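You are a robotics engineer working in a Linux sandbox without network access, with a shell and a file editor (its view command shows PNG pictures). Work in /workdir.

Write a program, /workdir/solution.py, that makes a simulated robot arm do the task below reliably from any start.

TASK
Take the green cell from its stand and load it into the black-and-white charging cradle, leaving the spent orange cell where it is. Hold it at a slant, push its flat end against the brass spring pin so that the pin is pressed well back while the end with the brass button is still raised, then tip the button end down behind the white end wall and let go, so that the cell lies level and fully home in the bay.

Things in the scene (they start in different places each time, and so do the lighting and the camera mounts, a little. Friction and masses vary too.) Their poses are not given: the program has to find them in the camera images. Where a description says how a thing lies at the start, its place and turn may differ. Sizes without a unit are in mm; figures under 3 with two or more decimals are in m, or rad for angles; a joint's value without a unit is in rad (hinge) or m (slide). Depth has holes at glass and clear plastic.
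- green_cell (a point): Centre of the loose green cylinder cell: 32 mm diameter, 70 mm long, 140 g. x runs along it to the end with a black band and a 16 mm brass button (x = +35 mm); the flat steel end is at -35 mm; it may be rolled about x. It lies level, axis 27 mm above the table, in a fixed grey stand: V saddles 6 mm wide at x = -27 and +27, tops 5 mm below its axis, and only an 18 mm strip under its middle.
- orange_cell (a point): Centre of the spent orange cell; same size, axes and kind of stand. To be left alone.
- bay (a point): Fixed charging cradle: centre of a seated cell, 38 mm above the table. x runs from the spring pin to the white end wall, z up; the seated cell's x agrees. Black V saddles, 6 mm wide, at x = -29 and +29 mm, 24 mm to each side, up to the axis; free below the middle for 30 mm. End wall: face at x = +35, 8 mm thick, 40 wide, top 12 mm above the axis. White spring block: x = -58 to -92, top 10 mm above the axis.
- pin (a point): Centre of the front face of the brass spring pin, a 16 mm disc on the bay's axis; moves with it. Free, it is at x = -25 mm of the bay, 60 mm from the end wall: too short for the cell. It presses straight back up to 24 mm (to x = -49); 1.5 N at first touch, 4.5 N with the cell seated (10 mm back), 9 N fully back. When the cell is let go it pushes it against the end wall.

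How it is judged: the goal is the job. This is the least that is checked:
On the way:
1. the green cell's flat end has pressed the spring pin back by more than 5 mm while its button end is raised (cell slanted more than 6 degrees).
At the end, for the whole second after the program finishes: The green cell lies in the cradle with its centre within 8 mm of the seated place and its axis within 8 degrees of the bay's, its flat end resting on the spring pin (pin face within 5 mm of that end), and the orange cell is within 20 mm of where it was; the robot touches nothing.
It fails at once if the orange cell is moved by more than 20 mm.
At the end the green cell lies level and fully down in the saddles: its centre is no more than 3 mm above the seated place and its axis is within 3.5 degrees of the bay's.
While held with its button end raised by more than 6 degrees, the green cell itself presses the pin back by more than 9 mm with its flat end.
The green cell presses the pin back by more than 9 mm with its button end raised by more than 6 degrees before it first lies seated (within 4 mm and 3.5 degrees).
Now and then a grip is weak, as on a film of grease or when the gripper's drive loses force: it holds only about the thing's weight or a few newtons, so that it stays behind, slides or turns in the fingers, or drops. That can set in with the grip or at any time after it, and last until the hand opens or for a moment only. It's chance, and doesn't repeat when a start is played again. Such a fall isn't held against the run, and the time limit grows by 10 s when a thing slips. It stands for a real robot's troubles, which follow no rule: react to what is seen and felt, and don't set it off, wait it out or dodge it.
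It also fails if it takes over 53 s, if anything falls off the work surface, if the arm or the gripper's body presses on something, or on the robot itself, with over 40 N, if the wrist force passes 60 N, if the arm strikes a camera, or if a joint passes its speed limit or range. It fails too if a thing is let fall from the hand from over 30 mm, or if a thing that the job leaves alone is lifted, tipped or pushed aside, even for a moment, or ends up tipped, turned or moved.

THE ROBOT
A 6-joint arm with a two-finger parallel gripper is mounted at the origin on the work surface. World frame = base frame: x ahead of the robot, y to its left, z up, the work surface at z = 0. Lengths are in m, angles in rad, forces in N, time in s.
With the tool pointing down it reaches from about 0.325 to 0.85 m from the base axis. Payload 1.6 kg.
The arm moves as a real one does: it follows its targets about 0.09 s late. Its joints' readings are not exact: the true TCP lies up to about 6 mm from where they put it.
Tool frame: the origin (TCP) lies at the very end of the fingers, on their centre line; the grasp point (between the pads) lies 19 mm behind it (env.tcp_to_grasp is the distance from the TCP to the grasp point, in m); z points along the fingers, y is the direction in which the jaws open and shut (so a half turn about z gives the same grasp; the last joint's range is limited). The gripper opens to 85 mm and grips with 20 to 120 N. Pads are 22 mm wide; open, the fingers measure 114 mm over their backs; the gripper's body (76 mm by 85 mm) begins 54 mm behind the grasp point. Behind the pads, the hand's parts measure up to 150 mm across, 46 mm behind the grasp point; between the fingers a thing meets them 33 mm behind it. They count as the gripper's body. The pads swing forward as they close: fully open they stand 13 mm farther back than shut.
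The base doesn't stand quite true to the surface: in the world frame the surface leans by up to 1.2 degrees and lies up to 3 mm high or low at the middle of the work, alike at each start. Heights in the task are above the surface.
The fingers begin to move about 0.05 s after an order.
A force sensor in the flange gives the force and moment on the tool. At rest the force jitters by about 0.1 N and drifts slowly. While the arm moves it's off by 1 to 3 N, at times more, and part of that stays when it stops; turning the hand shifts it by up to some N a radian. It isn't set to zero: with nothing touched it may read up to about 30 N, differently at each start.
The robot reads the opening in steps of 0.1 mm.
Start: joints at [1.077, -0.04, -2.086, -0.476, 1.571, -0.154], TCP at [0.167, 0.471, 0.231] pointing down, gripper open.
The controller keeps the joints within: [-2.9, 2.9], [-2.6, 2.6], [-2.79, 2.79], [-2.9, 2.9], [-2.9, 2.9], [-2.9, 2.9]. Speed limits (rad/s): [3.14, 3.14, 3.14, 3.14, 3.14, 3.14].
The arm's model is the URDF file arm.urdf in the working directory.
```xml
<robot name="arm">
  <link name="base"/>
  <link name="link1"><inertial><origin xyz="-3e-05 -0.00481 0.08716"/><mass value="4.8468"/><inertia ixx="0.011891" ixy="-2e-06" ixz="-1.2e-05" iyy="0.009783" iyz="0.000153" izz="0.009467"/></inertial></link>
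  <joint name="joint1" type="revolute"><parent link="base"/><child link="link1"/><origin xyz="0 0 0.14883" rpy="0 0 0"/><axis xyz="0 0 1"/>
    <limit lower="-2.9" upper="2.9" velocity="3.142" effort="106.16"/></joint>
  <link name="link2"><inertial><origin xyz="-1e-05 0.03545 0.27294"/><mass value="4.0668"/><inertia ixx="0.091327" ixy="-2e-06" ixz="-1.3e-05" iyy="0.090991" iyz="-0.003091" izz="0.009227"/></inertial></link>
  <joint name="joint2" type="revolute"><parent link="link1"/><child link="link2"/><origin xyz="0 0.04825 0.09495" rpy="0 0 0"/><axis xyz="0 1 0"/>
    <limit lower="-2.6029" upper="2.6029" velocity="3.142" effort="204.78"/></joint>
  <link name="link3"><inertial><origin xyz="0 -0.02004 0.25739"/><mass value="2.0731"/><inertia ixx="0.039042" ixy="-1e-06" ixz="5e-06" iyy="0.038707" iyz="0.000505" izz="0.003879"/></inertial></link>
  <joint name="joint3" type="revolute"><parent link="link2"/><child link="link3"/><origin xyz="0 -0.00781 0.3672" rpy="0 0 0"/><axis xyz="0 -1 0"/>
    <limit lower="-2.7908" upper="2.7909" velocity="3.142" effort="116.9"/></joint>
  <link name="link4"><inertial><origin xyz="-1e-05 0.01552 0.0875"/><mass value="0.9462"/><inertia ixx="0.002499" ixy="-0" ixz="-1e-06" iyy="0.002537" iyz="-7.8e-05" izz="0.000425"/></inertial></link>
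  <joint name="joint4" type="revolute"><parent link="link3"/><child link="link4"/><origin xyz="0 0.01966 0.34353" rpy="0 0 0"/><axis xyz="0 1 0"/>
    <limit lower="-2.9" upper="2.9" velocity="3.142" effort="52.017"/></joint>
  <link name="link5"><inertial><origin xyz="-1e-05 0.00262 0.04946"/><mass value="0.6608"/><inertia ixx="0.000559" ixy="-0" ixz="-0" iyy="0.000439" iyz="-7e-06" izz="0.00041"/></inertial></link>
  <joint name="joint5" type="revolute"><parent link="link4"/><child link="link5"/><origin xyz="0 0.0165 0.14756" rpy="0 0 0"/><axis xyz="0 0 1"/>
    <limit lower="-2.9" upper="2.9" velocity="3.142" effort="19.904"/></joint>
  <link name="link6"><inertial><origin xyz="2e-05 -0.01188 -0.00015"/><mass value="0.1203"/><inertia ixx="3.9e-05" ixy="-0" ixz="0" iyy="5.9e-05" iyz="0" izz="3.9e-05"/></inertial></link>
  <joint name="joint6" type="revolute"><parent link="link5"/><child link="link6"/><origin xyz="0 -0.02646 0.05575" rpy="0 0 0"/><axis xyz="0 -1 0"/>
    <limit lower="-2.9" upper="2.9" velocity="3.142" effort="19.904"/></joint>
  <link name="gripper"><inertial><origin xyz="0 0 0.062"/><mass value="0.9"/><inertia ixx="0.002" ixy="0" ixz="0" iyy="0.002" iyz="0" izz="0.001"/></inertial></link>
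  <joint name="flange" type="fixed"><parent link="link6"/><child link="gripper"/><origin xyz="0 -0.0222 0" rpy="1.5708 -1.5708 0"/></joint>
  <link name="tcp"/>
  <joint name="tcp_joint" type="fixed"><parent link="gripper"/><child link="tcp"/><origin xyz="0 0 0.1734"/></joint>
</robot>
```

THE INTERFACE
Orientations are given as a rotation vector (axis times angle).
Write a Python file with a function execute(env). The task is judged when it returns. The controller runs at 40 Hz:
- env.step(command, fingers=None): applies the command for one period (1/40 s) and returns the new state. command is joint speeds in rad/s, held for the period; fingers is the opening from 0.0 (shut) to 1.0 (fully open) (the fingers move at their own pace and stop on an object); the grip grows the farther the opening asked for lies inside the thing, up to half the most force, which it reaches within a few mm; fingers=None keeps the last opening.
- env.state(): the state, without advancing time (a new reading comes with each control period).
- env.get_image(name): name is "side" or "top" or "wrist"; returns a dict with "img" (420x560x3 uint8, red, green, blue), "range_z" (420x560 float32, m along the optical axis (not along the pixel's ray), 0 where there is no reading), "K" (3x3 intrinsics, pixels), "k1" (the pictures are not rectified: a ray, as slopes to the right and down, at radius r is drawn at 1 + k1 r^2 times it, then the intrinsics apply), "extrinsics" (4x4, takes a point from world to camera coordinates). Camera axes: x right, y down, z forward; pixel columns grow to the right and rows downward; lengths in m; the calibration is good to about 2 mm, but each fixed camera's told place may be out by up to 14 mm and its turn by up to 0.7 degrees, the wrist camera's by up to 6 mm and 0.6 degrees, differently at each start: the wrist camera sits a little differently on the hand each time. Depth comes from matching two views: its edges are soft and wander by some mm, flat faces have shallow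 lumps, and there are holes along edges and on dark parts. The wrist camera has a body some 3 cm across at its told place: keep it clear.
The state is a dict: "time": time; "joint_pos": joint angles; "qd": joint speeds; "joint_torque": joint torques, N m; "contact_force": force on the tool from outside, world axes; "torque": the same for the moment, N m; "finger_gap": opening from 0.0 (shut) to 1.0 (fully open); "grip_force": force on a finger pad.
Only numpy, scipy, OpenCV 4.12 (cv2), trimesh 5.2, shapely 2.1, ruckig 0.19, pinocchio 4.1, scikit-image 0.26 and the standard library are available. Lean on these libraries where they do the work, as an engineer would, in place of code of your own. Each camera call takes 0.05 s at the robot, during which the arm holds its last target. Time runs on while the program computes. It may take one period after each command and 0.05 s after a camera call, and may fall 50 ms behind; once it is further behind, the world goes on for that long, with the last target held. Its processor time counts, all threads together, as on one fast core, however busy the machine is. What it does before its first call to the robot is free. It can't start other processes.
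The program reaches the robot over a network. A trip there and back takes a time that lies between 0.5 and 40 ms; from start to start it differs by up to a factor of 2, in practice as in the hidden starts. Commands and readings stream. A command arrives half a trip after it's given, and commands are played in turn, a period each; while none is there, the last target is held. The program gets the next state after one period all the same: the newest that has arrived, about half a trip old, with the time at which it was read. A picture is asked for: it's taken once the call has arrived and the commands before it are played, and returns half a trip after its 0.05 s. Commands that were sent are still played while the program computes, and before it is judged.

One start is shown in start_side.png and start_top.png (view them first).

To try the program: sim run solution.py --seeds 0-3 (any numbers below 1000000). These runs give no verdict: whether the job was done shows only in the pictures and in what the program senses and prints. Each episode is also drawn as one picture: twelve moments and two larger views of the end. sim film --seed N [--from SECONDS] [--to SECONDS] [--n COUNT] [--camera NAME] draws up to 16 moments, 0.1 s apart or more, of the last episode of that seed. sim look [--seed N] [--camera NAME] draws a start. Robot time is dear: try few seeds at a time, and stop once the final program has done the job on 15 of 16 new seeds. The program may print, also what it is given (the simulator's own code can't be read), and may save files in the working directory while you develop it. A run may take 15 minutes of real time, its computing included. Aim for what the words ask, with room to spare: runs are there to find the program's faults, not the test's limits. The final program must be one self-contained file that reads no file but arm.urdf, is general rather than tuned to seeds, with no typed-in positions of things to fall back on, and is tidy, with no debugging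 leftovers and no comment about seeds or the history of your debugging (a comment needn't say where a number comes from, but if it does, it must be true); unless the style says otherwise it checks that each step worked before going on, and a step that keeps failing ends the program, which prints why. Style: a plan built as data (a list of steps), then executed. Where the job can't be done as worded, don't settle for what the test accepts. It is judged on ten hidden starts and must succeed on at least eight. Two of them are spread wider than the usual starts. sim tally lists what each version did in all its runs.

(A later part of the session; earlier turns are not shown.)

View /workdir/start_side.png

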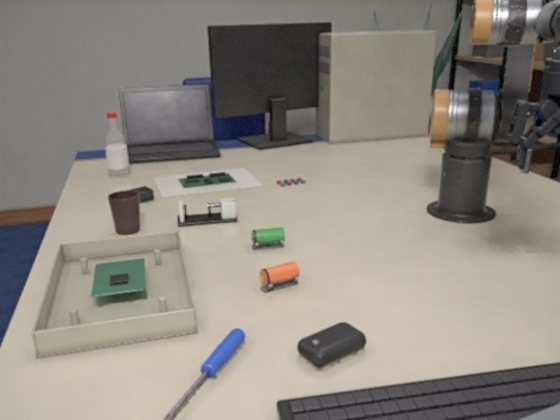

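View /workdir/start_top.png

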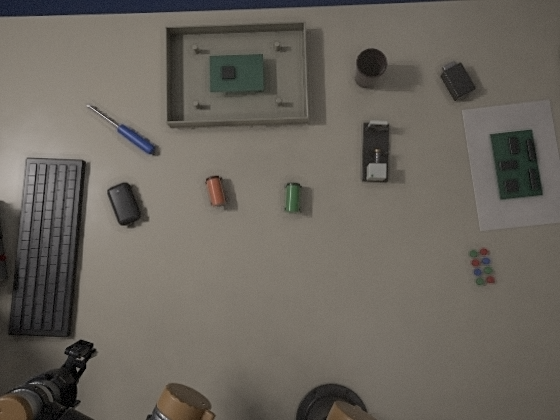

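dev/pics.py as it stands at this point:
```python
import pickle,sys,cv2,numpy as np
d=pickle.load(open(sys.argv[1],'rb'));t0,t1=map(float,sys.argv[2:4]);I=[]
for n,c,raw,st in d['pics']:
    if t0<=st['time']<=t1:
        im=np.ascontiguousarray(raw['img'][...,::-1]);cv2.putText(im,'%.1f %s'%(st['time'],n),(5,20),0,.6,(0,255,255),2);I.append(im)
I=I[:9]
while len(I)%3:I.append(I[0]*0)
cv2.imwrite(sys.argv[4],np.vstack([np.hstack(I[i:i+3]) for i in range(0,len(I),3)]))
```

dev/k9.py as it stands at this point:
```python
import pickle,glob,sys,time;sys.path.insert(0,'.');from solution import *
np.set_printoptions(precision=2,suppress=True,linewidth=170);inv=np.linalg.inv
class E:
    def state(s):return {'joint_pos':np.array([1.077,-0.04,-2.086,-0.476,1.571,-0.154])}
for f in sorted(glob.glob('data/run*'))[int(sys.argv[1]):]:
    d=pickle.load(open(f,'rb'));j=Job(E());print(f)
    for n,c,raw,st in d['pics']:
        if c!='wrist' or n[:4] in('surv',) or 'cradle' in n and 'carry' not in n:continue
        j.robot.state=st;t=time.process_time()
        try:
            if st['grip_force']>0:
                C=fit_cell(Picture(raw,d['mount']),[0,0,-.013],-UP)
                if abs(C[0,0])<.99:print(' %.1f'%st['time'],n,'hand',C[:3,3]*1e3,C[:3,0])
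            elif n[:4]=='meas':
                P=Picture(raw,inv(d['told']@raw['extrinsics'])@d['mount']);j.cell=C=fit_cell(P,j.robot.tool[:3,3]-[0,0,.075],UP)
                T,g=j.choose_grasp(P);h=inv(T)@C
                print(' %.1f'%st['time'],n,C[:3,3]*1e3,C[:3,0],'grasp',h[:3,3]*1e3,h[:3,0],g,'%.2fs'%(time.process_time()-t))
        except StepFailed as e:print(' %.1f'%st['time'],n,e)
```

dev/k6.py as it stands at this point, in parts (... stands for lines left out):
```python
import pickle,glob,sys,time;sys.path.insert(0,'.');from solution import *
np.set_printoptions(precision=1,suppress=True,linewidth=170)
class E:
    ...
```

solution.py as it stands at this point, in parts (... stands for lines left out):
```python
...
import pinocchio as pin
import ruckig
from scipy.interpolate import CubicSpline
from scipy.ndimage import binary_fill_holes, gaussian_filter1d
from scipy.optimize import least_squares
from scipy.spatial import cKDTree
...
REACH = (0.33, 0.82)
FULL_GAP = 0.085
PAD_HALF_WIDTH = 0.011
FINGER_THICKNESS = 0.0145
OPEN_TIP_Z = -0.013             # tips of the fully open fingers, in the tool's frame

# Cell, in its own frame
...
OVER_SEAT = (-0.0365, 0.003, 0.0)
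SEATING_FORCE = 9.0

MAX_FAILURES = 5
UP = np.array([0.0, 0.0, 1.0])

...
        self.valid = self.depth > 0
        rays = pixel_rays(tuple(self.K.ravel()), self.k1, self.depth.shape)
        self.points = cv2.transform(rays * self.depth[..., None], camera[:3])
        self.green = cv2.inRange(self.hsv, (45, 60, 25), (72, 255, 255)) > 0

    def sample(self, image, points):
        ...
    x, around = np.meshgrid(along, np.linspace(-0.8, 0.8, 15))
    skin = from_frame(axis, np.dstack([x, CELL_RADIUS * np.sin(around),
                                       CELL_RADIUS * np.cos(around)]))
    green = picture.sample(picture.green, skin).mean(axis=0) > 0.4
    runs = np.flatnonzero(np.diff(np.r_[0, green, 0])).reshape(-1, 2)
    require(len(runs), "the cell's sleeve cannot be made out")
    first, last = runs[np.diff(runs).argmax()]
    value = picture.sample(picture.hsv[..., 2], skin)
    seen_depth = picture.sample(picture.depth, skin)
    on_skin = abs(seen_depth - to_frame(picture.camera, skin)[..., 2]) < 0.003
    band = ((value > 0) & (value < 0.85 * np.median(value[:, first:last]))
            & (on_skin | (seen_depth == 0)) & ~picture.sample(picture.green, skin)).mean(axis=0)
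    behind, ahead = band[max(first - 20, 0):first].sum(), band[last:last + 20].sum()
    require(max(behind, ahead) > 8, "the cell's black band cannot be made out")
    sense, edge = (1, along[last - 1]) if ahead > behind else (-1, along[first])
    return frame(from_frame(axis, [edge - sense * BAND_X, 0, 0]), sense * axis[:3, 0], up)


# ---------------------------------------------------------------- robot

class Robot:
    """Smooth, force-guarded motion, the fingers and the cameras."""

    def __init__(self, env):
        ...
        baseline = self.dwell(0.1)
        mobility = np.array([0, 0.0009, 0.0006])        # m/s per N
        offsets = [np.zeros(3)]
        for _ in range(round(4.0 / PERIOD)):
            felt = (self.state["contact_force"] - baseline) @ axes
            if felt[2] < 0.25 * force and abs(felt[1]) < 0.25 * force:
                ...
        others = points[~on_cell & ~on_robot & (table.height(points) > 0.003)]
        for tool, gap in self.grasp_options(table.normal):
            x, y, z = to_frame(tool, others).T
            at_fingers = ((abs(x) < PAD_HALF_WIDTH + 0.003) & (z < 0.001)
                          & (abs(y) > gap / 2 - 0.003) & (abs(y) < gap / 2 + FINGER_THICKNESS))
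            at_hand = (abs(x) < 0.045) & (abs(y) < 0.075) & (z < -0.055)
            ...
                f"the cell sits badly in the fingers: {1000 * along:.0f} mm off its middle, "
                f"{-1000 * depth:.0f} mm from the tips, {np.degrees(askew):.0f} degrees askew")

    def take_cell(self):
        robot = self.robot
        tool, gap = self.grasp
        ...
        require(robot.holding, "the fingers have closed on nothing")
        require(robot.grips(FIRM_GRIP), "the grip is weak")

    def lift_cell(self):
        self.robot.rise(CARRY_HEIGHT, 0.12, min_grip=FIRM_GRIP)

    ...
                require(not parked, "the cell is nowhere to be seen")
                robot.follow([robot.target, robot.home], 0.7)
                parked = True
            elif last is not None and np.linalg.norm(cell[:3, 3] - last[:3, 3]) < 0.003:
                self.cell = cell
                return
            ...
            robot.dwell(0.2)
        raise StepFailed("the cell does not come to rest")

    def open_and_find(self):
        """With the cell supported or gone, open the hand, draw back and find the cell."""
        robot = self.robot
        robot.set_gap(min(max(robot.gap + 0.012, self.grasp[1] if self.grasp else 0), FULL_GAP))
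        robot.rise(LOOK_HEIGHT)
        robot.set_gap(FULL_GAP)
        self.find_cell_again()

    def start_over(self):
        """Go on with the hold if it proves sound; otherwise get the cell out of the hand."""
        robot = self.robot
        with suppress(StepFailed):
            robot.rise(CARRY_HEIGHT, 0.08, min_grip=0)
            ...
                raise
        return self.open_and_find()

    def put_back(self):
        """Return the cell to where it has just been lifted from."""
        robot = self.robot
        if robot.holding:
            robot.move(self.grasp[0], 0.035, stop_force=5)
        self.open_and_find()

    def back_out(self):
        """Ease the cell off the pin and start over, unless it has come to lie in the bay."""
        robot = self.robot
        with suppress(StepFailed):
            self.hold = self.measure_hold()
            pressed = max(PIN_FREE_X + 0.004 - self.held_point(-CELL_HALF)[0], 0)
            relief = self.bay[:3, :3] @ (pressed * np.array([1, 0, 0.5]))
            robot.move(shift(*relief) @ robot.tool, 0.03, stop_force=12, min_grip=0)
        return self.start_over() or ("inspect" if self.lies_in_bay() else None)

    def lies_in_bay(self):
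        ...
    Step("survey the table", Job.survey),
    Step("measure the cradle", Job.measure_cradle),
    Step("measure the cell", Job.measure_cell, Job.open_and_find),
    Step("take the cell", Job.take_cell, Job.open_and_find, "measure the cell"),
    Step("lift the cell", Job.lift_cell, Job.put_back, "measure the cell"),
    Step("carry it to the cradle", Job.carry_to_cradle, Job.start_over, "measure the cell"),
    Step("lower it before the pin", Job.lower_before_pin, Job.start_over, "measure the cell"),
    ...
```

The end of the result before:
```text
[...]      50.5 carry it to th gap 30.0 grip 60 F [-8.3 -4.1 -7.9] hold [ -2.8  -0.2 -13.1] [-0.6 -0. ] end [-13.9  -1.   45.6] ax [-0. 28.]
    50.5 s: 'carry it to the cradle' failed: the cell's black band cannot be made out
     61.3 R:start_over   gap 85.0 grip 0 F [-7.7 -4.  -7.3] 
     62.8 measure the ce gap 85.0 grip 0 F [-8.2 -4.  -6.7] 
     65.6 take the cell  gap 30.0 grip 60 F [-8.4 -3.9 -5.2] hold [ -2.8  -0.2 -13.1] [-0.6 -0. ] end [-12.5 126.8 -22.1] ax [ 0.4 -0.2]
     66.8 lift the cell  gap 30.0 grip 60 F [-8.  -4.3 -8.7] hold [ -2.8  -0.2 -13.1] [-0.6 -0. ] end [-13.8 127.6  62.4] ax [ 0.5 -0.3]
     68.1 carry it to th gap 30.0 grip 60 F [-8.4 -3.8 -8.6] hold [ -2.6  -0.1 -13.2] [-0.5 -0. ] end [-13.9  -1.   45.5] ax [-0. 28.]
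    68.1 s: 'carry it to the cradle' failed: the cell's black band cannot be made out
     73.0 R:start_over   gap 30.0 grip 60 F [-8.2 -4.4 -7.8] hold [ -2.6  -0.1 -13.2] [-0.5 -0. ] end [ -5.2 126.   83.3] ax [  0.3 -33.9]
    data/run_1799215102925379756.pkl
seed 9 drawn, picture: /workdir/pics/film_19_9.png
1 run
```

```bash
cd /workdir; python3 dev/pics.py data/run_1799214826638000685.pkl 9 18 m.png; python3 dev/pics.py data/run_1799215102925379756.pkl 26 34 m2.png; sim film --seed 5 --from 15.5 --to 17.1 --n 8 --camera wrist; python3 dev/k9.py -3 | head -8;  python3 dev/k6.py data/run_1799214826638000685.pkl take | awk '$1>15.9 || ($1>5.5 && $1<7)'; python3 - <<'E'
import pickle
d=pickle.load(open('data/run_1799215102925379756.pkl','rb'))
print(' '.join('%.2f:%.0f/%.1f'%(s['time'],s['grip_force'],s['finger_gap']*85) for n,c,f,s in d['log'][::2] if n[:4] in('lift','R:pu') and s['grip_force']>0 and s['time']<26))
E
```

View /workdir/m.png

View /workdir/m2.png

```text
picture: /workdir/pics/part_0_5.png
data/run_1799214826638000685.pkl
 4.0 measure the cell [410.53 158.73  22.6 ] [ 0.89 -0.45 -0.02] grasp [ -2.   0. -13.] [ 1. -0.  0.] 0.058 0.09s
 14.6 measure the cell [660.18  28.4    9.54] [-0.02  1.   -0.01] grasp [ -2.  -0. -13.] [1. 0. 0.] 0.042 0.06s
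data/run_1799214932409909876.pkl
 4.6 measure the cell [524.11 138.26  22.58] [ 0.99 -0.13 -0.01] grasp [ -2.   0. -13.] [ 1. -0. -0.] 0.058 0.06s
 19.2 measure the cell [ 641.66 -181.15   38.71] [0.   0.01 1.  ] grasp [-6.63 -0.07 -3.  ] [ 0.55  0.01 -0.83] 0.058 0.03s
 23.4 carry it to the cradle hand [-6.   -0.21 -3.06] [ 0.56  0.   -0.83]
 23.5 R:start_over hand [-6.09 -0.24 -3.04] [ 0.56  0.01 -0.83]
5.57 take the cel [  0.2 -19.3   1.4  20.9  -0.3   0.2] [-98.7 209.   -6. ] [-98.7 209.   -1.3] [  9.  -12.4  -2.1] 58.0 0
5.64 take the cel [  0.2 -19.4   1.   20.8  -0.4   0.2] [-98.8 209.   -9. ] [-98.8 209.   -4.4] [  8.2 -12.1  -2.1] 58.0 0
5.72 take the cel [  0.2 -19.5   0.7  20.7  -0.3   0.3] [-98.8 209.  -12. ] [-98.9 209.   -7.4] [  8.6 -11.7  -1.6] 58.0 0
5.79 take the cel [  0.1 -19.6   0.4  20.6  -0.3   0.2] [-98.8 209.  -15. ] [-99.  209.  -10.5] [  8.6 -12.2  -1.7] 58.0 0
5.87 take the cel [  0.2 -19.7   0.1  20.4  -0.3   0.2] [-98.8 209.1 -18. ] [-99.  209.  -13.5] [  8.4 -12.   -1.3] 58.0 0
5.94 take the cel [  0.1 -19.7  -0.1  20.3  -0.3   0.2] [-98.8 209.1 -21. ] [-99.  209.  -16.5] [  8.  -11.4  -2.1] 58.0 0
6.02 take the cel [  0.2 -17.4  -0.2  17.8  -0.3   0.2] [-98.9 209.1 -23.4] [-99.1 209.  -19.5] [  8.3 -11.3  -2.1] 58.0 0
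6.09 take the cel [ 0.1 -9.9 -0.4 10.5 -0.2  0.2] [-98.9 209.1 -24.4] [-99.2 209.  -22.3] [  8.7 -11.6  -2.4] 58.0 0
6.17 take the cel [-0.2 -2.7 -0.4  3.7 -0.2  0.2] [-98.9 209.1 -24.4] [-99.2 208.8 -24.1] [  8.5 -11.8  -2.1] 58.0 0
6.24 take the cel [-0.2 -0.2 -0.4  1.  -0.2  0.2] [-98.9 209.1 -24.4] [-99.2 208.9 -24.7] [  8.3 -12.   -2. ] 58.0 0
6.32 take the cel [-0.1  0.2 -0.4  0.3 -0.2  0.2] [-98.9 209.1 -24.4] [-99.1 208.9 -24.7] [  8.1 -11.8  -2.1] 58.0 0
6.39 take the cel [ 0.   0.2 -0.4  0.2 -0.2  0.2] [-98.9 209.1 -24.4] [-99.1 209.  -24.6] [  8.3 -11.8  -1.9] 56.6 0
6.47 take the cel [ 0.1  0.2 -0.4  0.2 -0.2  0.2] [-98.9 209.1 -24.4] [-99.1 209.  -24.7] [  8.5 -11.9  -2.1] 46.1 0
6.54 take the cel [ 0.1  0.2 -0.4  0.1 -0.2  0.2] [-98.9 209.1 -24.4] [-99.1 209.  -24.7] [  8.6 -11.7  -2. ] 34.9 0
6.62 take the cel [ 0.1  0.1 -0.5 -0.8 -0.9 -0.4] [-98.9 209.1 -24.4] [-98.9 208.9 -24.5] [  5.8 -17.5   5.5] 30.1 59
6.67 take the cel [ 0.1  0.1 -0.5 -0.8 -0.9 -0.4] [-98.9 209.1 -24.4] [-98.9 208.9 -24.5] [  6.1 -17.3   5.4] 30.1 59
15.97 take the cel [  0.  -10.1   1.1  10.9  -1.5   0.2] [166.2 122.4  -6.9] [166.4 122.1  -2. ] [  2.8 -11.3  -1.5] 42.0 0
16.05 take the cel [  0.1 -10.1   1.2  10.8  -1.1   0.3] [166.2 122.4  -9.9] [166.5 122.2  -5. ] [  2.7 -10.9  -2.2] 42.0 0
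16.12 take the cel [  0.2 -10.2   1.2  10.8  -0.9   0.3] [166.3 122.4 -12.9] [166.6 122.3  -7.9] [  3.1 -10.9  -1.4] 42.0 0
16.20 take the cel [  0.2 -10.2   1.1  10.7  -0.7   0.2] [166.3 122.3 -15.9] [166.7 122.3 -10.9] [  3.  -10.8  -2.4] 42.0 0
16.27 take the cel [  0.3 -10.3   0.8  10.7  -0.5   0.3] [166.3 122.3 -18.9] [166.6 122.4 -14. ] [  3.4 -11.   -2.2] 42.0 0
16.35 take the cel [  0.4 -10.3   0.3  10.6  -0.4   0.3] [166.4 122.3 -21.9] [166.4 122.4 -17.2] [  3.  -11.2  -1.6] 42.0 0
16.43 take the cel [  0.4 -10.4  -0.1  10.5  -0.4   0.3] [166.4 122.2 -24.9] [166.3 122.4 -20.3] [  3.5 -11.1  -2. ] 42.0 0
16.50 take the cel [  0.5 -10.4  -0.5  10.4  -0.3   0.3] [166.4 122.2 -27.9] [166.2 122.4 -23.4] [  3.5 -10.9  -1.7] 42.0 0
16.57 take the cel [  0.6 -10.4  -0.9  10.3  -0.3   0.3] [166.5 122.2 -30.9] [166.1 122.4 -26.5] [  3.6 -10.2  -2.5] 42.0 0
16.65 take the cel [ 0.6 -9.1 -1.2  9.  -0.3  0.3] [166.5 122.1 -33.3] [166.  122.4 -29.6] [  2.6 -10.3  -1.5] 42.0 0
16.73 take the cel [ 0.6 -5.4 -1.2  3.8  0.1  0.2] [166.5 122.1 -34.2] [166.3 122.5 -31.9] [ -0.5 -11.3   6.9] 42.0 5
16.80 take the cel [ 0.6  1.1 -0.6 -2.3 -1.   0.3] [166.9 122.4 -31.9] [166.8 122.5 -32.4] [ -9.8 -13.   15.6] 42.0 11
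16.88 take the cel [ 0.6  1.3 -0.7 -2.9 -1.1  0.2] [166.9 122.4 -31.9] [166.9 122.5 -32.4] [-10.1 -13.4  14.7] 42.0 10
16.95 take the cel [ 0.7  1.1 -0.7 -2.8 -1.2  0.1] [166.9 122.4 -31.9] [166.9 122.6 -32.3] [ -9.9 -13.6  13.1] 42.0 9
17.07 R:open_and_f [ 0.6  0.6 -2.9 -1.1 -1.7 -0.2] [166.9 122.4 -31.9] [165.5 122.3 -33.2] [-53.6 -22.5  33.5] 46.3 30
7.03:60/30.0 7.08:60/30.0 7.13:60/30.0 7.18:15/31.3 7.23:9/31.5 7.28:9/31.5 7.33:8/31.5 7.38:7/31.5 7.43:4/31.5 7.48:4/31.0 7.53:7/30.5 7.58:8/30.3 7.63:9/30.1 7.68:9/30.1 7.73:9/30.1 7.78:9/30.1 7.83:9/30.1 7.88:9/30.1 7.93:9/30.1 7.98:14/30.1 8.03:15/30.6 8.08:9/31.4 8.13:9/31.4 8.18:9/31.4 8.23:9/31.5 8.28:9/31.5 8.33:9/31.5 8.38:9/31.5 8.43:9/31.5 8.48:9/31.5 8.53:9/31.5 8.58:9/31.5 8.63:9/31.5 14.48:60/30.0 14.53:60/30.0 14.58:60/30.0 14.63:60/30.0 14.68:47/30.4 14.73:41/30.6 14.78:40/30.6 14.83:39/30.6 14.88:39/30.6 14.93:39/30.6 14.98:39/30.6 15.03:39/30.6 15.08:39/30.6 15.13:39/30.6 15.18:39/30.6 15.23:39/30.6 15.28:39/30.6 15.33:39/30.6 15.38:39/30.6 15.43:39/30.6 15.48:39/30.6 15.53:39/30.6 15.58:39/30.6 15.63:39/30.6 15.68:39/30.6 15.73:39/30.6 15.78:39/30.6 15.83:39/30.6 15.88:39/30.6 15.93:39/30.6 15.98:39/30.6 16.03:39/30.6 16.08:39/30.6 16.13:39/30.6 16.18:39/30.6 16.23:39/30.6 16.28:39/30.6 16.33:39/30.6 16.38:39/30.6 16.43:39/30.6 16.48:39/30.6 16.53:39/30.6 22.38:61/30.0 22.43:61/30.0 22.48:61/30.0 22.52:20/31.2 22.57:7/31.5 22.62:7/31.5 22.68:6/31.5 22.73:6/31.5 22.77:5/31.5 22.82:2/31.4 22.88:4/30.9 22.93:6/30.6 22.98:6/30.5 23.02:6/30.5 23.07:6/30.5 23.12:6/30.5 23.18:6/30.5 23.23:6/30.5 23.27:6/30.5 23.32:8/30.5 23.38:13/30.5 23.43:6/31.4 23.48:6/31.5 23.52:7/31.5 23.57:6/31.5 23.62:6/31.5 23.68:6/31.5 23.73:6/31.6 23.77:6/31.6 23.82:6/31.6 23.88:6/31.6 23.93:6/31.6 23.98:6/31.6 24.02:6/31.6
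```

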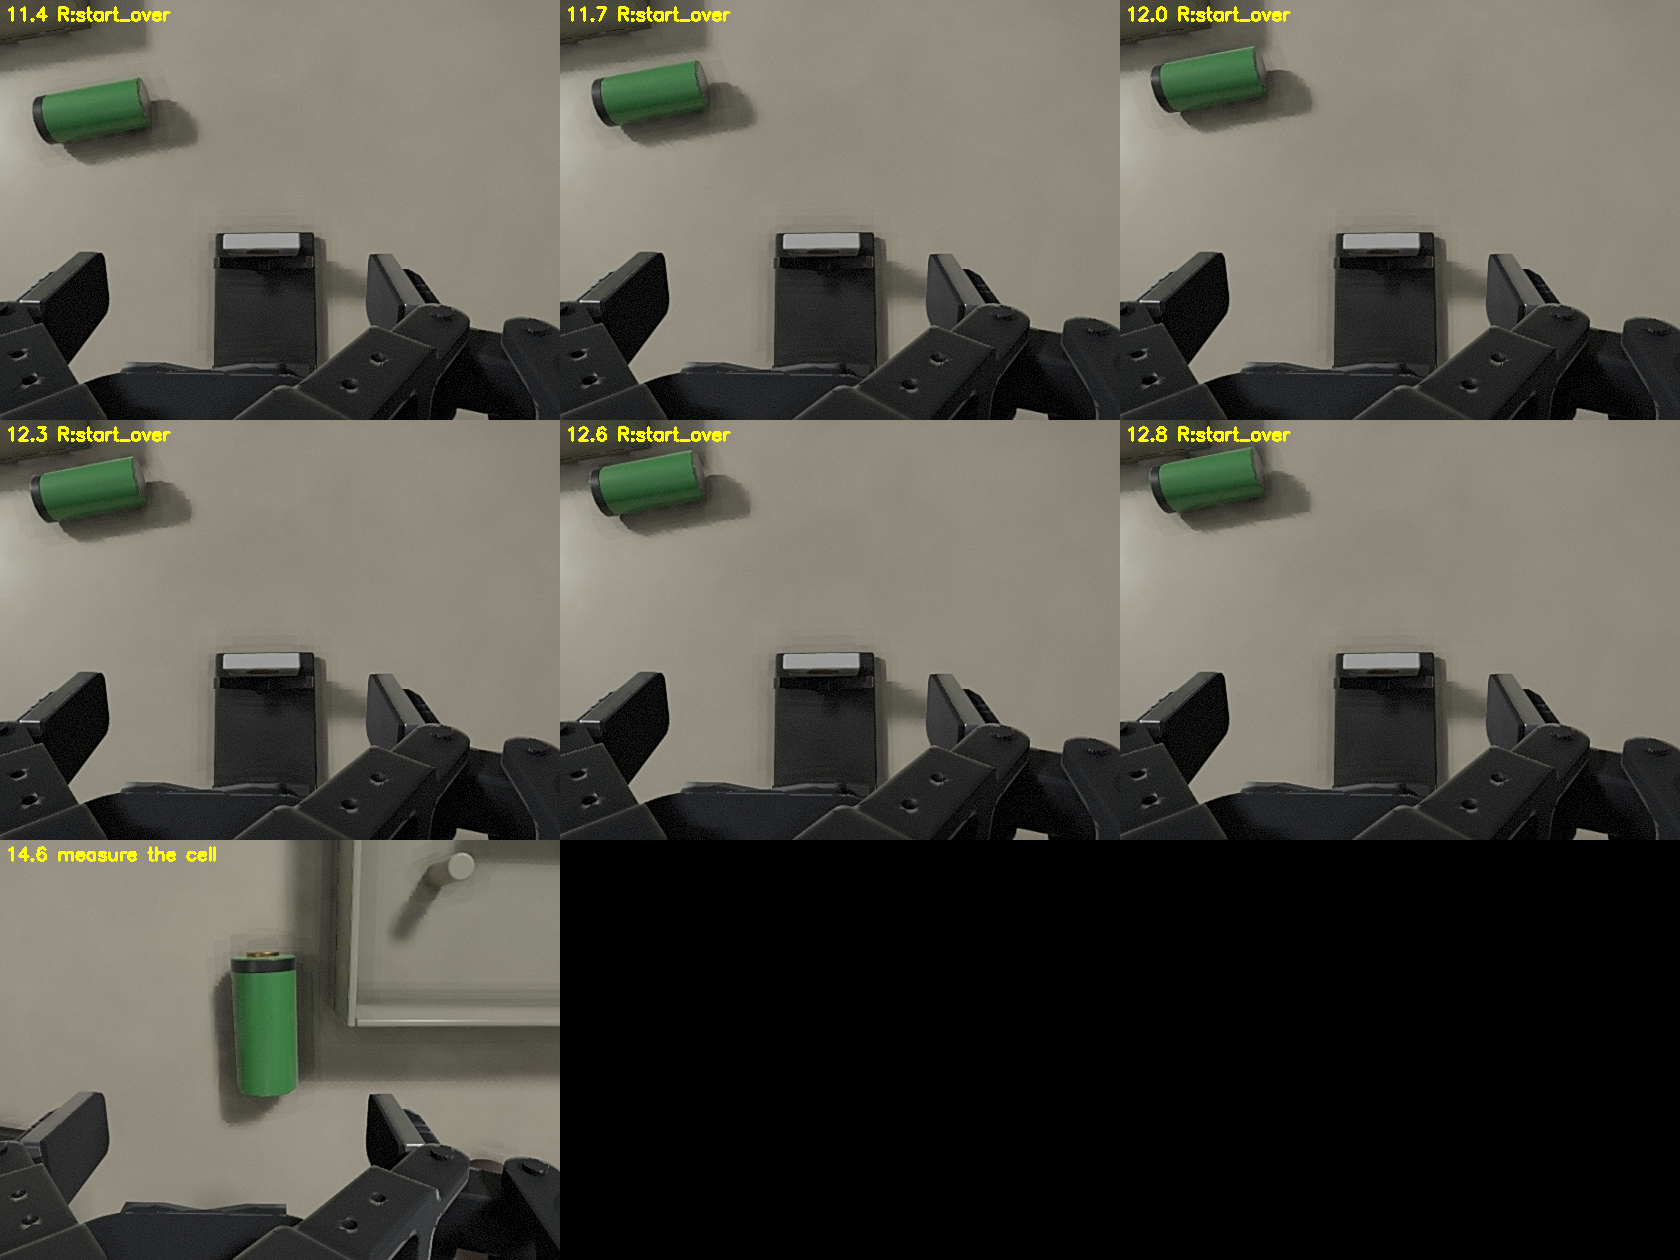

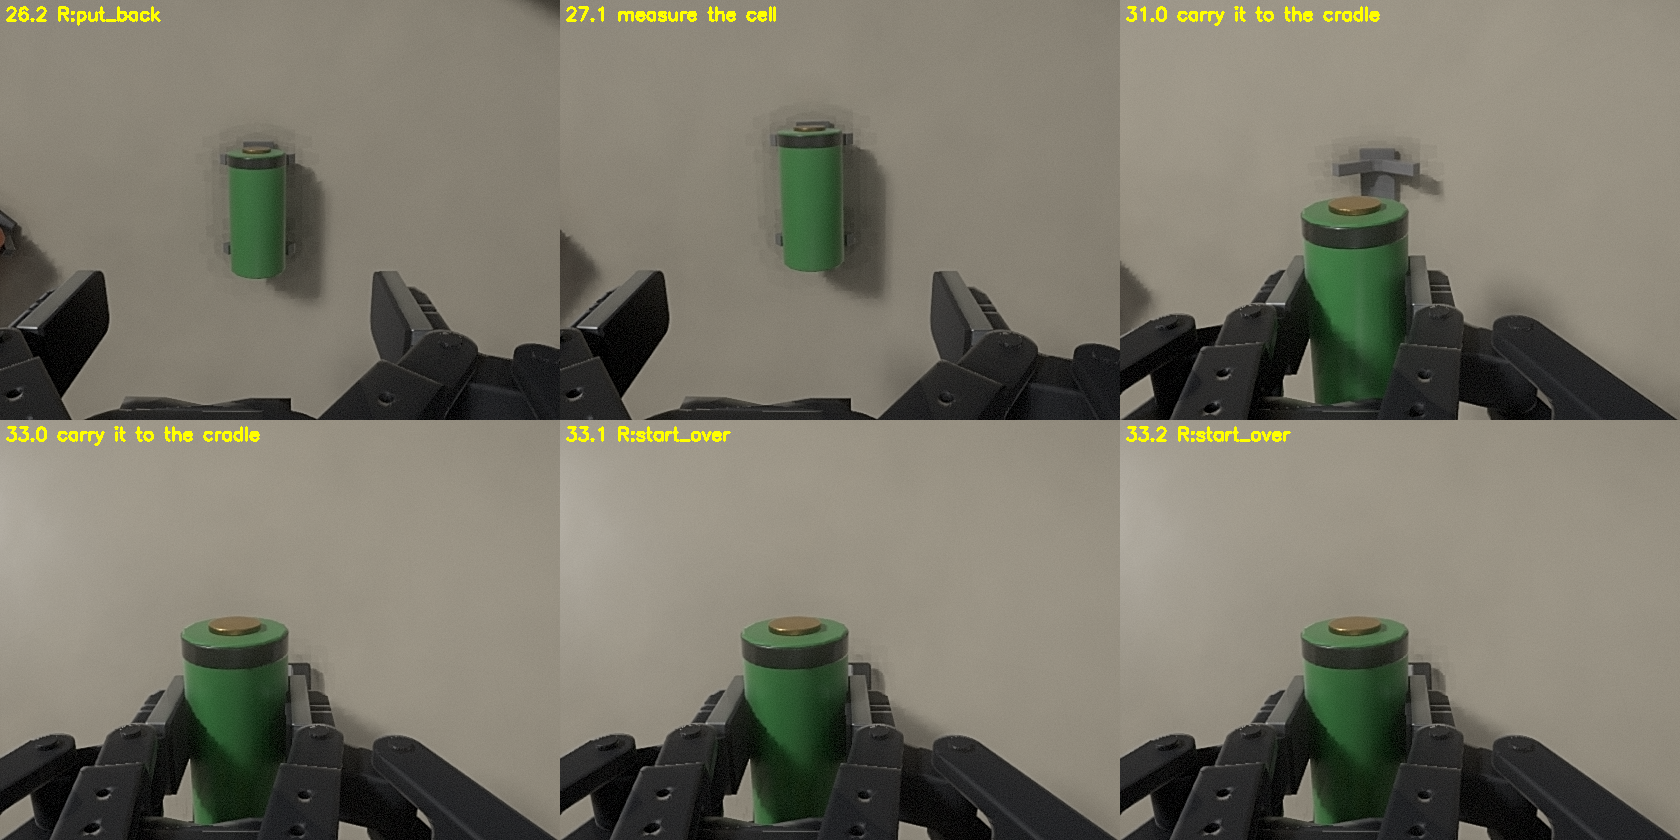

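```bash
cd /workdir; python3 - <<'E'
s=open('solution.py').read()
def rep(a,b,n=1):
    global s
    assert s.count(a)==n,(a,s.count(a))
    s=s.replace(a,b)
def cut(a,b,new):
    global s
    i=s.index(a);j=s.index(b,i);s=s[:i]+new+s[j:]
cut('    green = picture.sample(picture.green, skin).mean','    sense, edge =','''    seen_depth = picture.sample(picture.depth, skin)
    value = picture.sample(picture.hsv[..., 2], skin)
    green = picture.sample(picture.green, skin)
    on_skin = abs(seen_depth - to_frame(picture.camera, skin)[..., 2]) < 0.003
    hole = (seen_depth == 0) & (value > 0)
    sleeve = np.flatnonzero(binary_opening((green & (on_skin | hole)).mean(axis=0) > 0.4,
                                           np.ones(16)))
    require(len(sleeve) > 40, "the cell's sleeve cannot be made out")
    first, last = sleeve[0], sleeve[-1] + 1
    dark = value < 0.8 * np.percentile(value[green], 90)
    band = (~green * (0.5 * on_skin + 0.5 * (dark & (on_skin | hole)))).mean(axis=0)
    behind, ahead = band[max(first - 18, 0):first].sum(), band[last:last + 18].sum()
    require(abs(ahead - behind) > 2, "the cell's black band cannot be made out")
''')
rep("binary_fill_holes, gaussian","binary_fill_holes, binary_opening, gaussian")
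rep("(45, 60, 25)","(45, 60, 20)")
rep("FINGER_THICKNESS = 0.0145\n","")
cut("            at_fingers = (","            at_hand =","""            flare = np.maximum(-z, 0)       # the fingers get wider and thicker towards the hand
            at_fingers = ((z < 0.001) & (abs(x) < PAD_HALF_WIDTH + 0.003 + 0.15 * flare)
                          & (abs(y) > gap / 2 - 0.003) & (abs(y) < gap / 2 + 0.013 + 0.55 * flare))
""")
cut("    def take_cell","    def lift_cell",'''    def reach_around_cell(self):
        robot = self.robot
        tool, gap = self.grasp
        robot.step(robot.target, gap)
        robot.travel(tool @ shift(z=-0.04), speed=0.2)
        require(not robot.move(tool, 0.04, stop_force=8), "the fingers struck something")

    def grip_cell(self):
        self.pin_pressed = False
        self.robot.set_gap(SQUEEZE_GAP)
        require(self.robot.holding, "the fingers have closed on nothing")
        require(self.robot.grips(FIRM_GRIP), "the grip is weak")

''')
cut("    def open_and_find","    def start_over",'''    def open_and_find(self):
        """With the cell supported or gone, let go of it, draw back and find it."""
        robot = self.robot
        if robot.holding:
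            robot.set_gap(min(robot.gap + 0.012, FULL_GAP))
            robot.move(robot.tool @ shift(z=-0.03), 0.15)
        robot.rise(LOOK_HEIGHT)
        robot.set_gap(FULL_GAP)
        self.find_cell_again()

''')
cut("    def put_back","    def back_out",'''    def put_back(self):
        """Return the cell to where it was lifted from; if it lies there as before, grip it anew."""
        robot = self.robot
        tool, gap = self.grasp
        if robot.holding:
            robot.move(tool, 0.025, stop_force=5)
        robot.set_gap(gap)
        with suppress(StepFailed):
            cell = fit_cell(robot.look(), self.cell[:3, 3], UP)
            if (np.linalg.norm(cell[:3, 3] - self.cell[:3, 3]) < 0.003
                    and angle_between(cell[:3, 0], self.cell[:3, 0]) < np.radians(4)
                    and not robot.move(tool, 0.025, stop_force=8)):
                return "grip the cell"
        return self.open_and_find()

''')
rep('''    Step("take the cell", Job.take_cell, Job.open_and_find, "measure the cell"),
''','''    Step("reach around the cell", Job.reach_around_cell, Job.open_and_find, "measure the cell"),
    Step("grip the cell", Job.grip_cell, Job.put_back, "measure the cell"),
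''')
rep("last[:3, 3]) < 0.003","last[:3, 3]) < 0.002")
rep("range(round(4.0 / PERIOD))","range(round(3.0 / PERIOD))")
rep("MAX_FAILURES = 5","MAX_FAILURES = 6")
open('solution.py','w').write(s)
open('dev/sol_dbg.py','w').write(s.replace("    require(abs(ahead - behind)","    MARG.append((max(ahead,behind),min(ahead,behind)))\n    require(abs(ahead - behind)")+"\nMARG=[]\n")
E
sed 's/from solution import/sys.path.insert(0,"dev");from sol_dbg import/' dev/k9.py > dev/k10.py; cat >> dev/k10.py <<'E'
M=np.array(MARG);print(len(M),np.sort(M[:,0])[:8],np.sort(M[:,1])[-8:],np.sort(M[:,0]-M[:,1])[:8])
E
python3 dev/k10.py 0 | grep -v "grasp \[ -2\. *-\?0\. -13.*0.058"; python3 dev/k6.py data/run_1799214932409909876.pkl seat,R:st,R:ba,pres | awk '($1>13&&$1<14.3)||($1>27&&$1<30.6)||$1>44.3' | cut -c1-18,50-
```

```text
data/run_1799214204820532306.pkl
data/run_1799214207513145154.pkl
data/run_1799214307339418660.pkl
data/run_1799214315906389523.pkl
data/run_1799214330879748720.pkl
data/run_1799214376329272064.pkl
data/run_1799214549751310208.pkl
 20.1 measure the cell [482.54 -39.56  38.75] [0.01 0.01 1.  ] grasp [-6.76  0.07 -3.08] [ 0.56 -0.01 -0.83] 0.058 0.04s
 23.3 measure the cell [482.61 -38.94  38.73] [ 0.01 -0.    1.  ] grasp [-6.76 -0.05 -3.08] [ 0.56  0.   -0.83] 0.058 0.04s
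 26.7 measure the cell [482.43 -39.43  38.75] [0.01 0.01 1.  ] grasp [-6.75  0.06 -3.08] [ 0.56 -0.01 -0.83] 0.058 0.04s
 30.0 measure the cell [482.58 -39.    38.79] [0.01 0.   1.  ] grasp [-6.79 -0.02 -3.1 ] [ 0.57  0.   -0.82] 0.058 0.04s
data/run_1799214565300217790.pkl
 13.2 measure the cell [ 585.1  -146.16   12.09] [ 0.98 -0.2  -0.02] grasp [-0.  0. -6.] [ 0.  1. -0.] 0.085 0.07s
 15.6 measure the cell [ 585.12 -146.34   12.11] [ 0.98 -0.2  -0.02] grasp [-0.  0. -6.] [0. 1. 0.] 0.085 0.07s
 18.7 take the cell hand [-0.58  0.21 -5.09] [-0.  1.  0.]
 19.8 carry it to the cradle hand [-0.6   0.21 -4.97] [-0.01  1.    0.  ]
 19.9 R:start_over hand [-0.66  0.36 -5.08] [0. 1. 0.]
 20.9 R:start_over hand [-0.73  0.28 -5.06] [-0.01  1.   -0.  ]
 21.0 R:start_over hand [-0.67  0.37 -5.13] [-0.  1. -0.]
data/run_1799214669070525451.pkl
 23.1 R:back_out hand [-2.02  0.08  6.77] [ 0.53 -0.01 -0.85]
 24.6 R:back_out hand [-1.89  0.02  6.84] [ 0.53 -0.01 -0.85]
 24.7 R:back_out hand [-1.88  0.08  6.89] [ 0.53 -0.01 -0.85]
data/run_1799214826638000685.pkl
 14.6 measure the cell [660.18  28.4    9.54] [-0.02  1.   -0.01] grasp [ 18.   0. -13.] [1. 0. 0.] 0.058 0.08s
data/run_1799214932409909876.pkl
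 19.2 measure the cell [ 641.66 -181.15   38.71] [0.   0.01 1.  ] grasp [-6.63 -0.07 -3.  ] [ 0.55  0.01 -0.83] 0.058 0.05s
 23.4 carry it to the cradle hand [-6.   -0.21 -3.06] [ 0.56  0.   -0.83]
 23.5 R:start_over hand [-6.09 -0.25 -3.04] [ 0.56  0.01 -0.83]
 23.6 R:start_over hand [-6.05 -0.24 -3.08] [ 0.56  0.01 -0.83]
 26.9 R:start_over the cell's sleeve cannot be made out
data/run_1799215102925379756.pkl
118 [14.57 14.9  15.6  15.7  15.87 16.03 16.07 16.07] [1.67 1.8  1.9  3.67 4.37 4.47 4.77 5.13] [11.67 12.4  12.5  12.83 13.83 14.57 14.9  15.27]
13.01 press the pi] [ 8.4  0.1 12.9] [12.5  1.6 12.5] [1.2 6.  3.9] 30.0 60
13.08 press the pi2  0.1 12.8] [10.4  1.9 12.8] [0.9 6.2 3.6] 30.0 60
13.16 press the pi   0.1 12.7] [ 8.   1.8 12.9] [2.5 7.2 4.3] 30.0 60
13.23 press the pi] [ 1.8  0.1 12.6] [ 5.3  1.  12.6] [-1.   8.1  4.4] 33.6 0
13.31 press the pi] [ 0.2  0.1 12.5] [ 1.9 -0.5 11.9] [-1.6  7.2  4.6] 44.4 0
13.38 press the pi] [-0.7  0.1 12.5] [-0.3 -1.3 11.8] [-2.1  6.5  4.6] 49.9 0
13.46 press the pi] [-0.9  0.1 12.5] [-1.2 -1.1 11.9] [-2.   6.7  4.5] 50.0 0
13.53 press the pi] [-0.9  0.1 12.5] [-1.5 -0.8 12. ] [-1.6  6.3  4.5] 50.0 0
13.58 press the pi] [-0.9  0.1 12.5] [-1.5 -0.7 12. ] [-1.6  6.6  4.6] 50.0 0
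13.68 R:back_out [[-0.9  0.1 12.5] [-1.5 -0.7 12.1] [-2.2  6.7  4.4] 50.0 0
13.75 R:back_out [[-0.9  0.1 12.5] [-1.5 -0.6 12.1] [-1.8  6.4  4.5] 50.0 0
13.82 R:back_out [[-0.9  0.  12.4] [-1.5 -0.6 12. ] [-1.9  6.8  4.6] 50.0 0
13.90 R:back_out [[-1.1 -0.3 12.4] [-1.4 -0.5 12.1] [-1.7  6.9  4.4] 50.0 0
13.97 R:back_out [[-1.2 -0.6 12.3] [-1.4 -0.5 12.1] [-1.7  6.3  4.5] 50.0 0
14.05 R:back_out [[-1.3 -0.7 12.3] [-1.4 -0.5 12.1] [-2.1  6.4  4.4] 50.0 0
14.12 R:back_out [[-1.3 -0.7 12.3] [-1.4 -0.5 12.1] [-1.9  6.6  4.6] 50.0 0
14.20 R:back_out [[-1.3 -0.7 12.3] [-1.4 -0.5 12.1] [-1.8  6.4  4.3] 50.0 0
14.28 R:back_out [[-1.3 -0.7 12.4] [-1.4 -0.5 12.1] [-1.5  6.9  4.3] 50.0 0
27.05 R:start_over] [ 14.6 118.3  77.1] [ 14.3 118.4  77. ] [1.4 8.4 9. ] 30.4 61
27.12 R:start_over] [ 14.6 118.3  75.9] [ 14.2 118.4  76.9] [1.6 8.4 9.2] 30.4 61
27.20 R:start_over] [ 14.6 118.3  72.8] [ 14.3 118.3  76.4] [1.1 8.5 9.1] 30.4 61
27.27 R:start_over] [ 14.7 118.4  69.1] [ 15.2 118.   74.8] [2.  8.4 9.9] 30.4 61
27.35 R:start_over] [ 14.7 118.4  65.3] [ 15.  118.1  71.1] [2.2 8.2 9.6] 30.4 61
27.43 R:start_over] [ 14.8 118.4  61.6] [ 14.8 118.3  66.9] [1.8 8.2 9.6] 30.4 61
27.50 R:start_over] [ 14.9 118.5  57.9] [ 14.7 118.3  63. ] [1.9 8.3 9.6] 30.4 61
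27.57 R:start_over] [ 14.9 118.5  54.1] [ 14.7 118.4  59.1] [1.4 7.7 9.3] 30.4 61
27.65 R:start_over] [ 15.  118.5  50.4] [ 14.7 118.4  55.3] [1.3 8.2 9.5] 30.4 61
27.73 R:start_over] [ 15.  118.6  46.6] [ 14.7 118.5  51.5] [1.3 7.9 9.3] 30.4 61
27.80 R:start_over] [ 15.1 118.6  42.9] [ 14.8 118.5  47.7] [2.  8.5 9.3] 30.4 61
27.88 R:start_over] [ 15.1 118.6  39.1] [ 14.8 118.5  43.9] [1.4 8.1 9.6] 30.4 61
27.95 R:start_over] [ 15.2 118.7  35.4] [ 14.9 118.6  40.2] [1.1 8.3 9.4] 30.4 61
28.02 R:start_over] [ 15.2 118.7  31.6] [ 14.9 118.6  36.5] [1.4 8.2 9.5] 30.4 61
28.10 R:start_over] [ 15.3 118.7  27.9] [ 15.  118.6  32.7] [1.2 7.5 9.5] 30.4 61
28.18 R:start_over] [ 15.4 118.8  24.1] [ 15.  118.6  28.9] [ 1.4  8.  10. ] 30.4 61
28.25 R:start_over] [ 15.4 118.8  20.4] [ 15.  118.7  25.2] [1.2 8.2 9.2] 30.4 61
28.32 R:start_over] [ 15.5 118.8  16.6] [ 15.1 118.7  21.4] [1.8 7.5 9.3] 30.4 61
28.40 R:start_over] [ 15.5 118.9  12.9] [ 15.2 118.7  17.7] [1.6 8.2 9.4] 30.4 61
28.48 R:start_over] [ 15.6 118.9   9.1] [ 15.2 118.8  13.9] [1.9 7.6 9.1] 30.4 61
28.55 R:start_over] [ 15.6 118.9   5.4] [ 15.3 118.8  10.2] [1.7 8.1 9.1] 30.4 61
28.62 R:start_over] [ 15.7 118.9   1.7] [ 15.3 118.8   6.4] [ 1.5  8.1 10.1] 30.4 61
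28.70 R:start_over] [ 15.7 119.   -0.8] [ 15.3 118.8   2.7] [1.5 7.8 9.1] 30.4 61
28.77 R:start_over] [ 15.7 119.   -1.6] [ 15.2 118.9  -0.3] [1.  8.  8.9] 30.4 61
28.85 R:start_over] [ 15.7 119.   -1.6] [ 15.3 119.   -1.6] [1.4 8.  9.1] 30.4 61
28.93 R:start_over] [ 15.7 119.   -1.6] [ 15.5 119.1  -1.8] [1.7 7.8 8.9] 30.4 61
29.00 R:start_over] [ 15.7 119.   -1.6] [ 15.5 119.1  -1.8] [1.4 8.1 9.4] 30.4 61
29.07 R:start_over] [ 15.7 119.   -1.6] [ 15.6 119.1  -1.8] [1.4 8.  9.3] 30.4 61
29.15 R:start_over] [ 15.8 119.   -1.8] [ 15.5 119.1  -1.8] [1.5 7.9 9.4] 30.4 61
29.23 R:start_over] [ 15.8 119.   -2.7] [ 15.6 119.1  -1.9] [1.6 7.9 9.5] 30.4 61
29.30 R:start_over] [ 15.8 119.   -4.1] [ 15.7 119.1  -2.4] [1.6 8.1 9.3] 30.4 61
29.38 R:start_over] [ 15.8 119.   -5.6] [ 15.6 119.1  -3.7] [1.4 8.  9.1] 30.4 61
29.45 R:start_over] [ 15.8 119.   -7.1] [ 15.6 119.2  -5.3] [1.2 7.8 9.3] 30.4 61
29.52 R:start_over] [ 15.9 119.   -8.6] [ 15.6 119.2  -6.8] [1.4 7.8 9.3] 30.4 61
29.60 R:start_over] [ 15.9 119.  -10.1] [ 15.6 119.2  -8.4] [1.5 7.7 9.3] 30.4 61
29.68 R:start_over] [ 15.9 119.  -11.6] [ 15.6 119.2  -9.8] [1.3 7.5 9.4] 30.4 61
29.75 R:start_over] [ 15.9 119.  -13.1] [ 15.7 119.2 -11.3] [1.5 8.1 9.2] 30.4 61
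29.82 R:start_over] [ 16.  119.  -14.6] [ 15.7 119.3 -12.9] [1.7 7.3 9.1] 30.4 61
29.90 R:start_over] [ 16.  119.1 -16.1] [ 15.7 119.2 -14.3] [1.3 7.6 9.8] 30.4 61
29.98 R:start_over] [ 16.  119.1 -17.6] [ 16.  119.2 -15.5] [ 0.7  8.  15.2] 30.4 61
30.05 R:start_over] [ 16.4 119.3 -15.8] [ 16.3 119.  -16.1] [-1.1  8.4 21.7] 30.4 61
30.12 R:start_over] [ 16.4 119.3 -15.8] [ 16.4 119.1 -16.1] [ 0.1  7.3 22. ] 30.4 62
30.20 R:start_over] [ 16.4 119.3 -15.8] [ 16.4 119.1 -16.1] [ 0.9  6.8 22.2] 30.4 62
30.27 R:start_over] [ 16.4 119.3 -15.8] [ 16.4 119.1 -16.1] [ 1.7  6.5 20.5] 30.9 37
30.35 R:start_over] [ 16.4 119.3 -15.8] [ 16.3 119.4 -16.4] [ 1.9  7.6 11.8] 41.1 0
30.43 R:start_over] [ 16.4 119.3 -15.8] [ 16.3 119.4 -16.4] [ 1.8  7.7 11.5] 52.2 0
30.50 R:start_over] [ 16.4 119.3 -15.8] [ 16.3 119.4 -16.4] [ 1.9  7.6 11.1] 57.9 0
30.57 R:start_over] [ 16.4 119.3 -15.8] [ 16.2 119.5 -16.4] [ 1.8  7.8 10.8] 58.0 0
44.34 seat the cel] [  0.2  -0.2 -10.2] [-0.2 -0.3 -8.9] [3.5 7.1 5.7] 30.0 61
44.42 seat the cel] [  0.2  -0.2 -10.2] [-0.2 -0.3 -8.9] [3.5 7.6 5.5] 30.0 61
44.49 seat the cel] [  0.2  -0.2 -10.5] [-0.2 -0.3 -8.9] [3.5 7.2 5.7] 30.0 61
44.57 seat the cel] [  0.2  -0.2 -10.9] [-0.1 -0.3 -9.1] [3.6 7.3 6.4] 30.0 61
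44.64 seat the cel] [  0.2  -0.2 -11.3] [-0.1 -0.3 -9.3] [4.  7.1 7. ] 30.0 61
44.72 seat the cel] [  0.2  -0.2 -11.6] [-0.2 -0.3 -9.7] [3.9 6.6 7.5] 30.0 61
44.79 seat the cel] [  0.2  -0.2 -11.9] [ -0.2  -0.3 -10.1] [3.8 6.7 7.4] 30.0 61
44.87 seat the cel] [  0.2  -0.2 -12.2] [ -0.2  -0.3 -10.4] [3.7 6.5 7.6] 30.0 61
44.94 seat the cel] [  0.2  -0.2 -12.5] [ -0.2  -0.3 -10.7] [3.4 6.8 7.3] 30.0 61
45.02 seat the cel] [  0.2  -0.2 -12.9] [ -0.2  -0.3 -11. ] [3.2 6.3 7.8] 30.0 61
45.09 seat the cel] [  0.2  -0.2 -13.2] [ -0.2  -0.3 -11.3] [3.3 6.7 7.5] 30.0 61
45.17 seat the cel] [  0.2  -0.2 -13.5] [ -0.2  -0.3 -11.7] [3.5 6.6 7.5] 30.0 61
45.24 seat the cel] [  0.2  -0.2 -13.8] [ -0.2  -0.3 -11.9] [3.1 6.2 7.8] 30.0 61
45.32 seat the cel] [  0.2  -0.2 -14.1] [ -0.2  -0.3 -12.3] [3.5 6.5 7.2] 30.0 61
45.39 seat the cel] [  0.2  -0.2 -14.5] [ -0.2  -0.3 -12.6] [3.1 6.6 7.2] 30.0 61
45.47 seat the cel] [  0.2  -0.2 -14.8] [ -0.1  -0.3 -12.8] [2.7 7.2 8.3] 30.0 61
45.54 seat the cel] [  0.2  -0.2 -15.1] [  0.1  -0.3 -13. ] [ 1.9  8.3 10.5] 30.0 61
45.62 seat the cel] [  0.2  -0.1 -15.2] [  0.5  -0.2 -13.1] [ 1.2 10.2 13.8] 30.0 61
45.69 seat the cel] [  0.2   0.1 -15.2] [  0.8   0.1 -13.3] [ 1.5 10.3 13.9] 30.0 61
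45.77 seat the cel] [  0.2   0.3 -15.3] [  0.8   0.2 -13.4] [ 1.8  9.2 13.2] 30.0 61
45.84 seat the cel] [  0.2   0.4 -15.3] [  0.9   0.2 -13.4] [ 1.7  8.7 12.5] 30.0 61
45.92 seat the cel] [  0.2   0.5 -15.4] [  0.9   0.3 -13.5] [ 2.   9.1 13.2] 30.0 61
45.99 seat the cel] [  0.2   0.6 -15.5] [  1.    0.4 -13.6] [ 2.   8.8 13.1] 30.0 61
46.07 seat the cel] [  0.2   0.7 -15.6] [  1.    0.4 -13.6] [ 1.7  8.6 12.9] 30.0 61
46.14 seat the cel] [  0.2   0.8 -15.6] [  1.1   0.5 -13.6] [ 1.9  9.  13.2] 30.0 61
46.22 seat the cel] [  0.2   0.9 -15.7] [  1.1   0.6 -13.7] [ 1.7  8.9 13. ] 30.0 61
46.29 seat the cel] [  0.2   1.  -15.8] [  1.1   0.6 -13.7] [ 1.3  9.  13.1] 30.0 61
46.37 seat the cel] [  0.2   1.2 -15.8] [  1.2   0.6 -13.7] [ 1.2  8.8 13.1] 30.0 61
46.44 seat the cel] [  0.2   1.3 -15.9] [  1.2   0.6 -13.8] [ 1.1  8.6 13.1] 30.0 61
46.52 seat the cel] [  0.2   1.4 -16. ] [  1.2   0.6 -13.7] [ 0.9  8.5 13. ] 30.0 61
46.59 seat the cel] [  0.2   1.4 -16. ] [  1.3   0.6 -13.8] [ 0.7  8.6 13.1] 30.0 61
46.67 seat the cel] [  0.2   1.5 -16.1] [  1.3   0.6 -13.7] [ 0.6  8.4 13.5] 30.0 61
46.74 seat the cel] [  0.2   1.6 -16.2] [  1.4   0.6 -13.8] [ 1.1  8.7 13.2] 30.0 61
46.82 seat the cel] [  0.2   1.7 -16.2] [  1.4   0.6 -13.7] [ 1.1  8.2 13.1] 30.0 61
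46.89 seat the cel] [  0.2   1.7 -16.3] [  1.4   0.6 -13.8] [ 0.8  8.4 13.4] 30.0 61
46.97 seat the cel] [  0.2   1.8 -16.3] [  1.5   0.7 -13.7] [ 0.7  8.6 13.4] 30.0 61
47.04 seat the cel] [  0.2   1.9 -16.4] [  1.5   0.7 -13.7] [ 0.9  8.3 13.5] 30.0 61
47.12 seat the cel] [  0.2   1.9 -16.5] [  1.5   0.7 -13.8] [ 0.8  8.2 14.1] 30.0 61
47.19 seat the cel] [  0.2   2.  -16.5] [  1.5   0.7 -13.8] [ 0.6  7.9 13.9] 30.0 61
47.27 seat the cel] [  0.2   2.  -16.5] [  1.5   0.6 -13.8] [ 0.3  8.1 14. ] 30.0 61
47.32 seat the cel] [  0.2   2.  -16.5] [  1.5   0.6 -13.8] [ 0.5  8.1 14. ] 30.0 61
48.57 let go [ 0.37  1.7 39.9] [-1.4  2.2 38.8] [-1.7  6.8  6.9] 58.0 0
49.57 inspect [-0.9.8  17.7  69.9] [-30.4  17.1  69.6] [-1.7  6.9  7.6] 85.0 0
```

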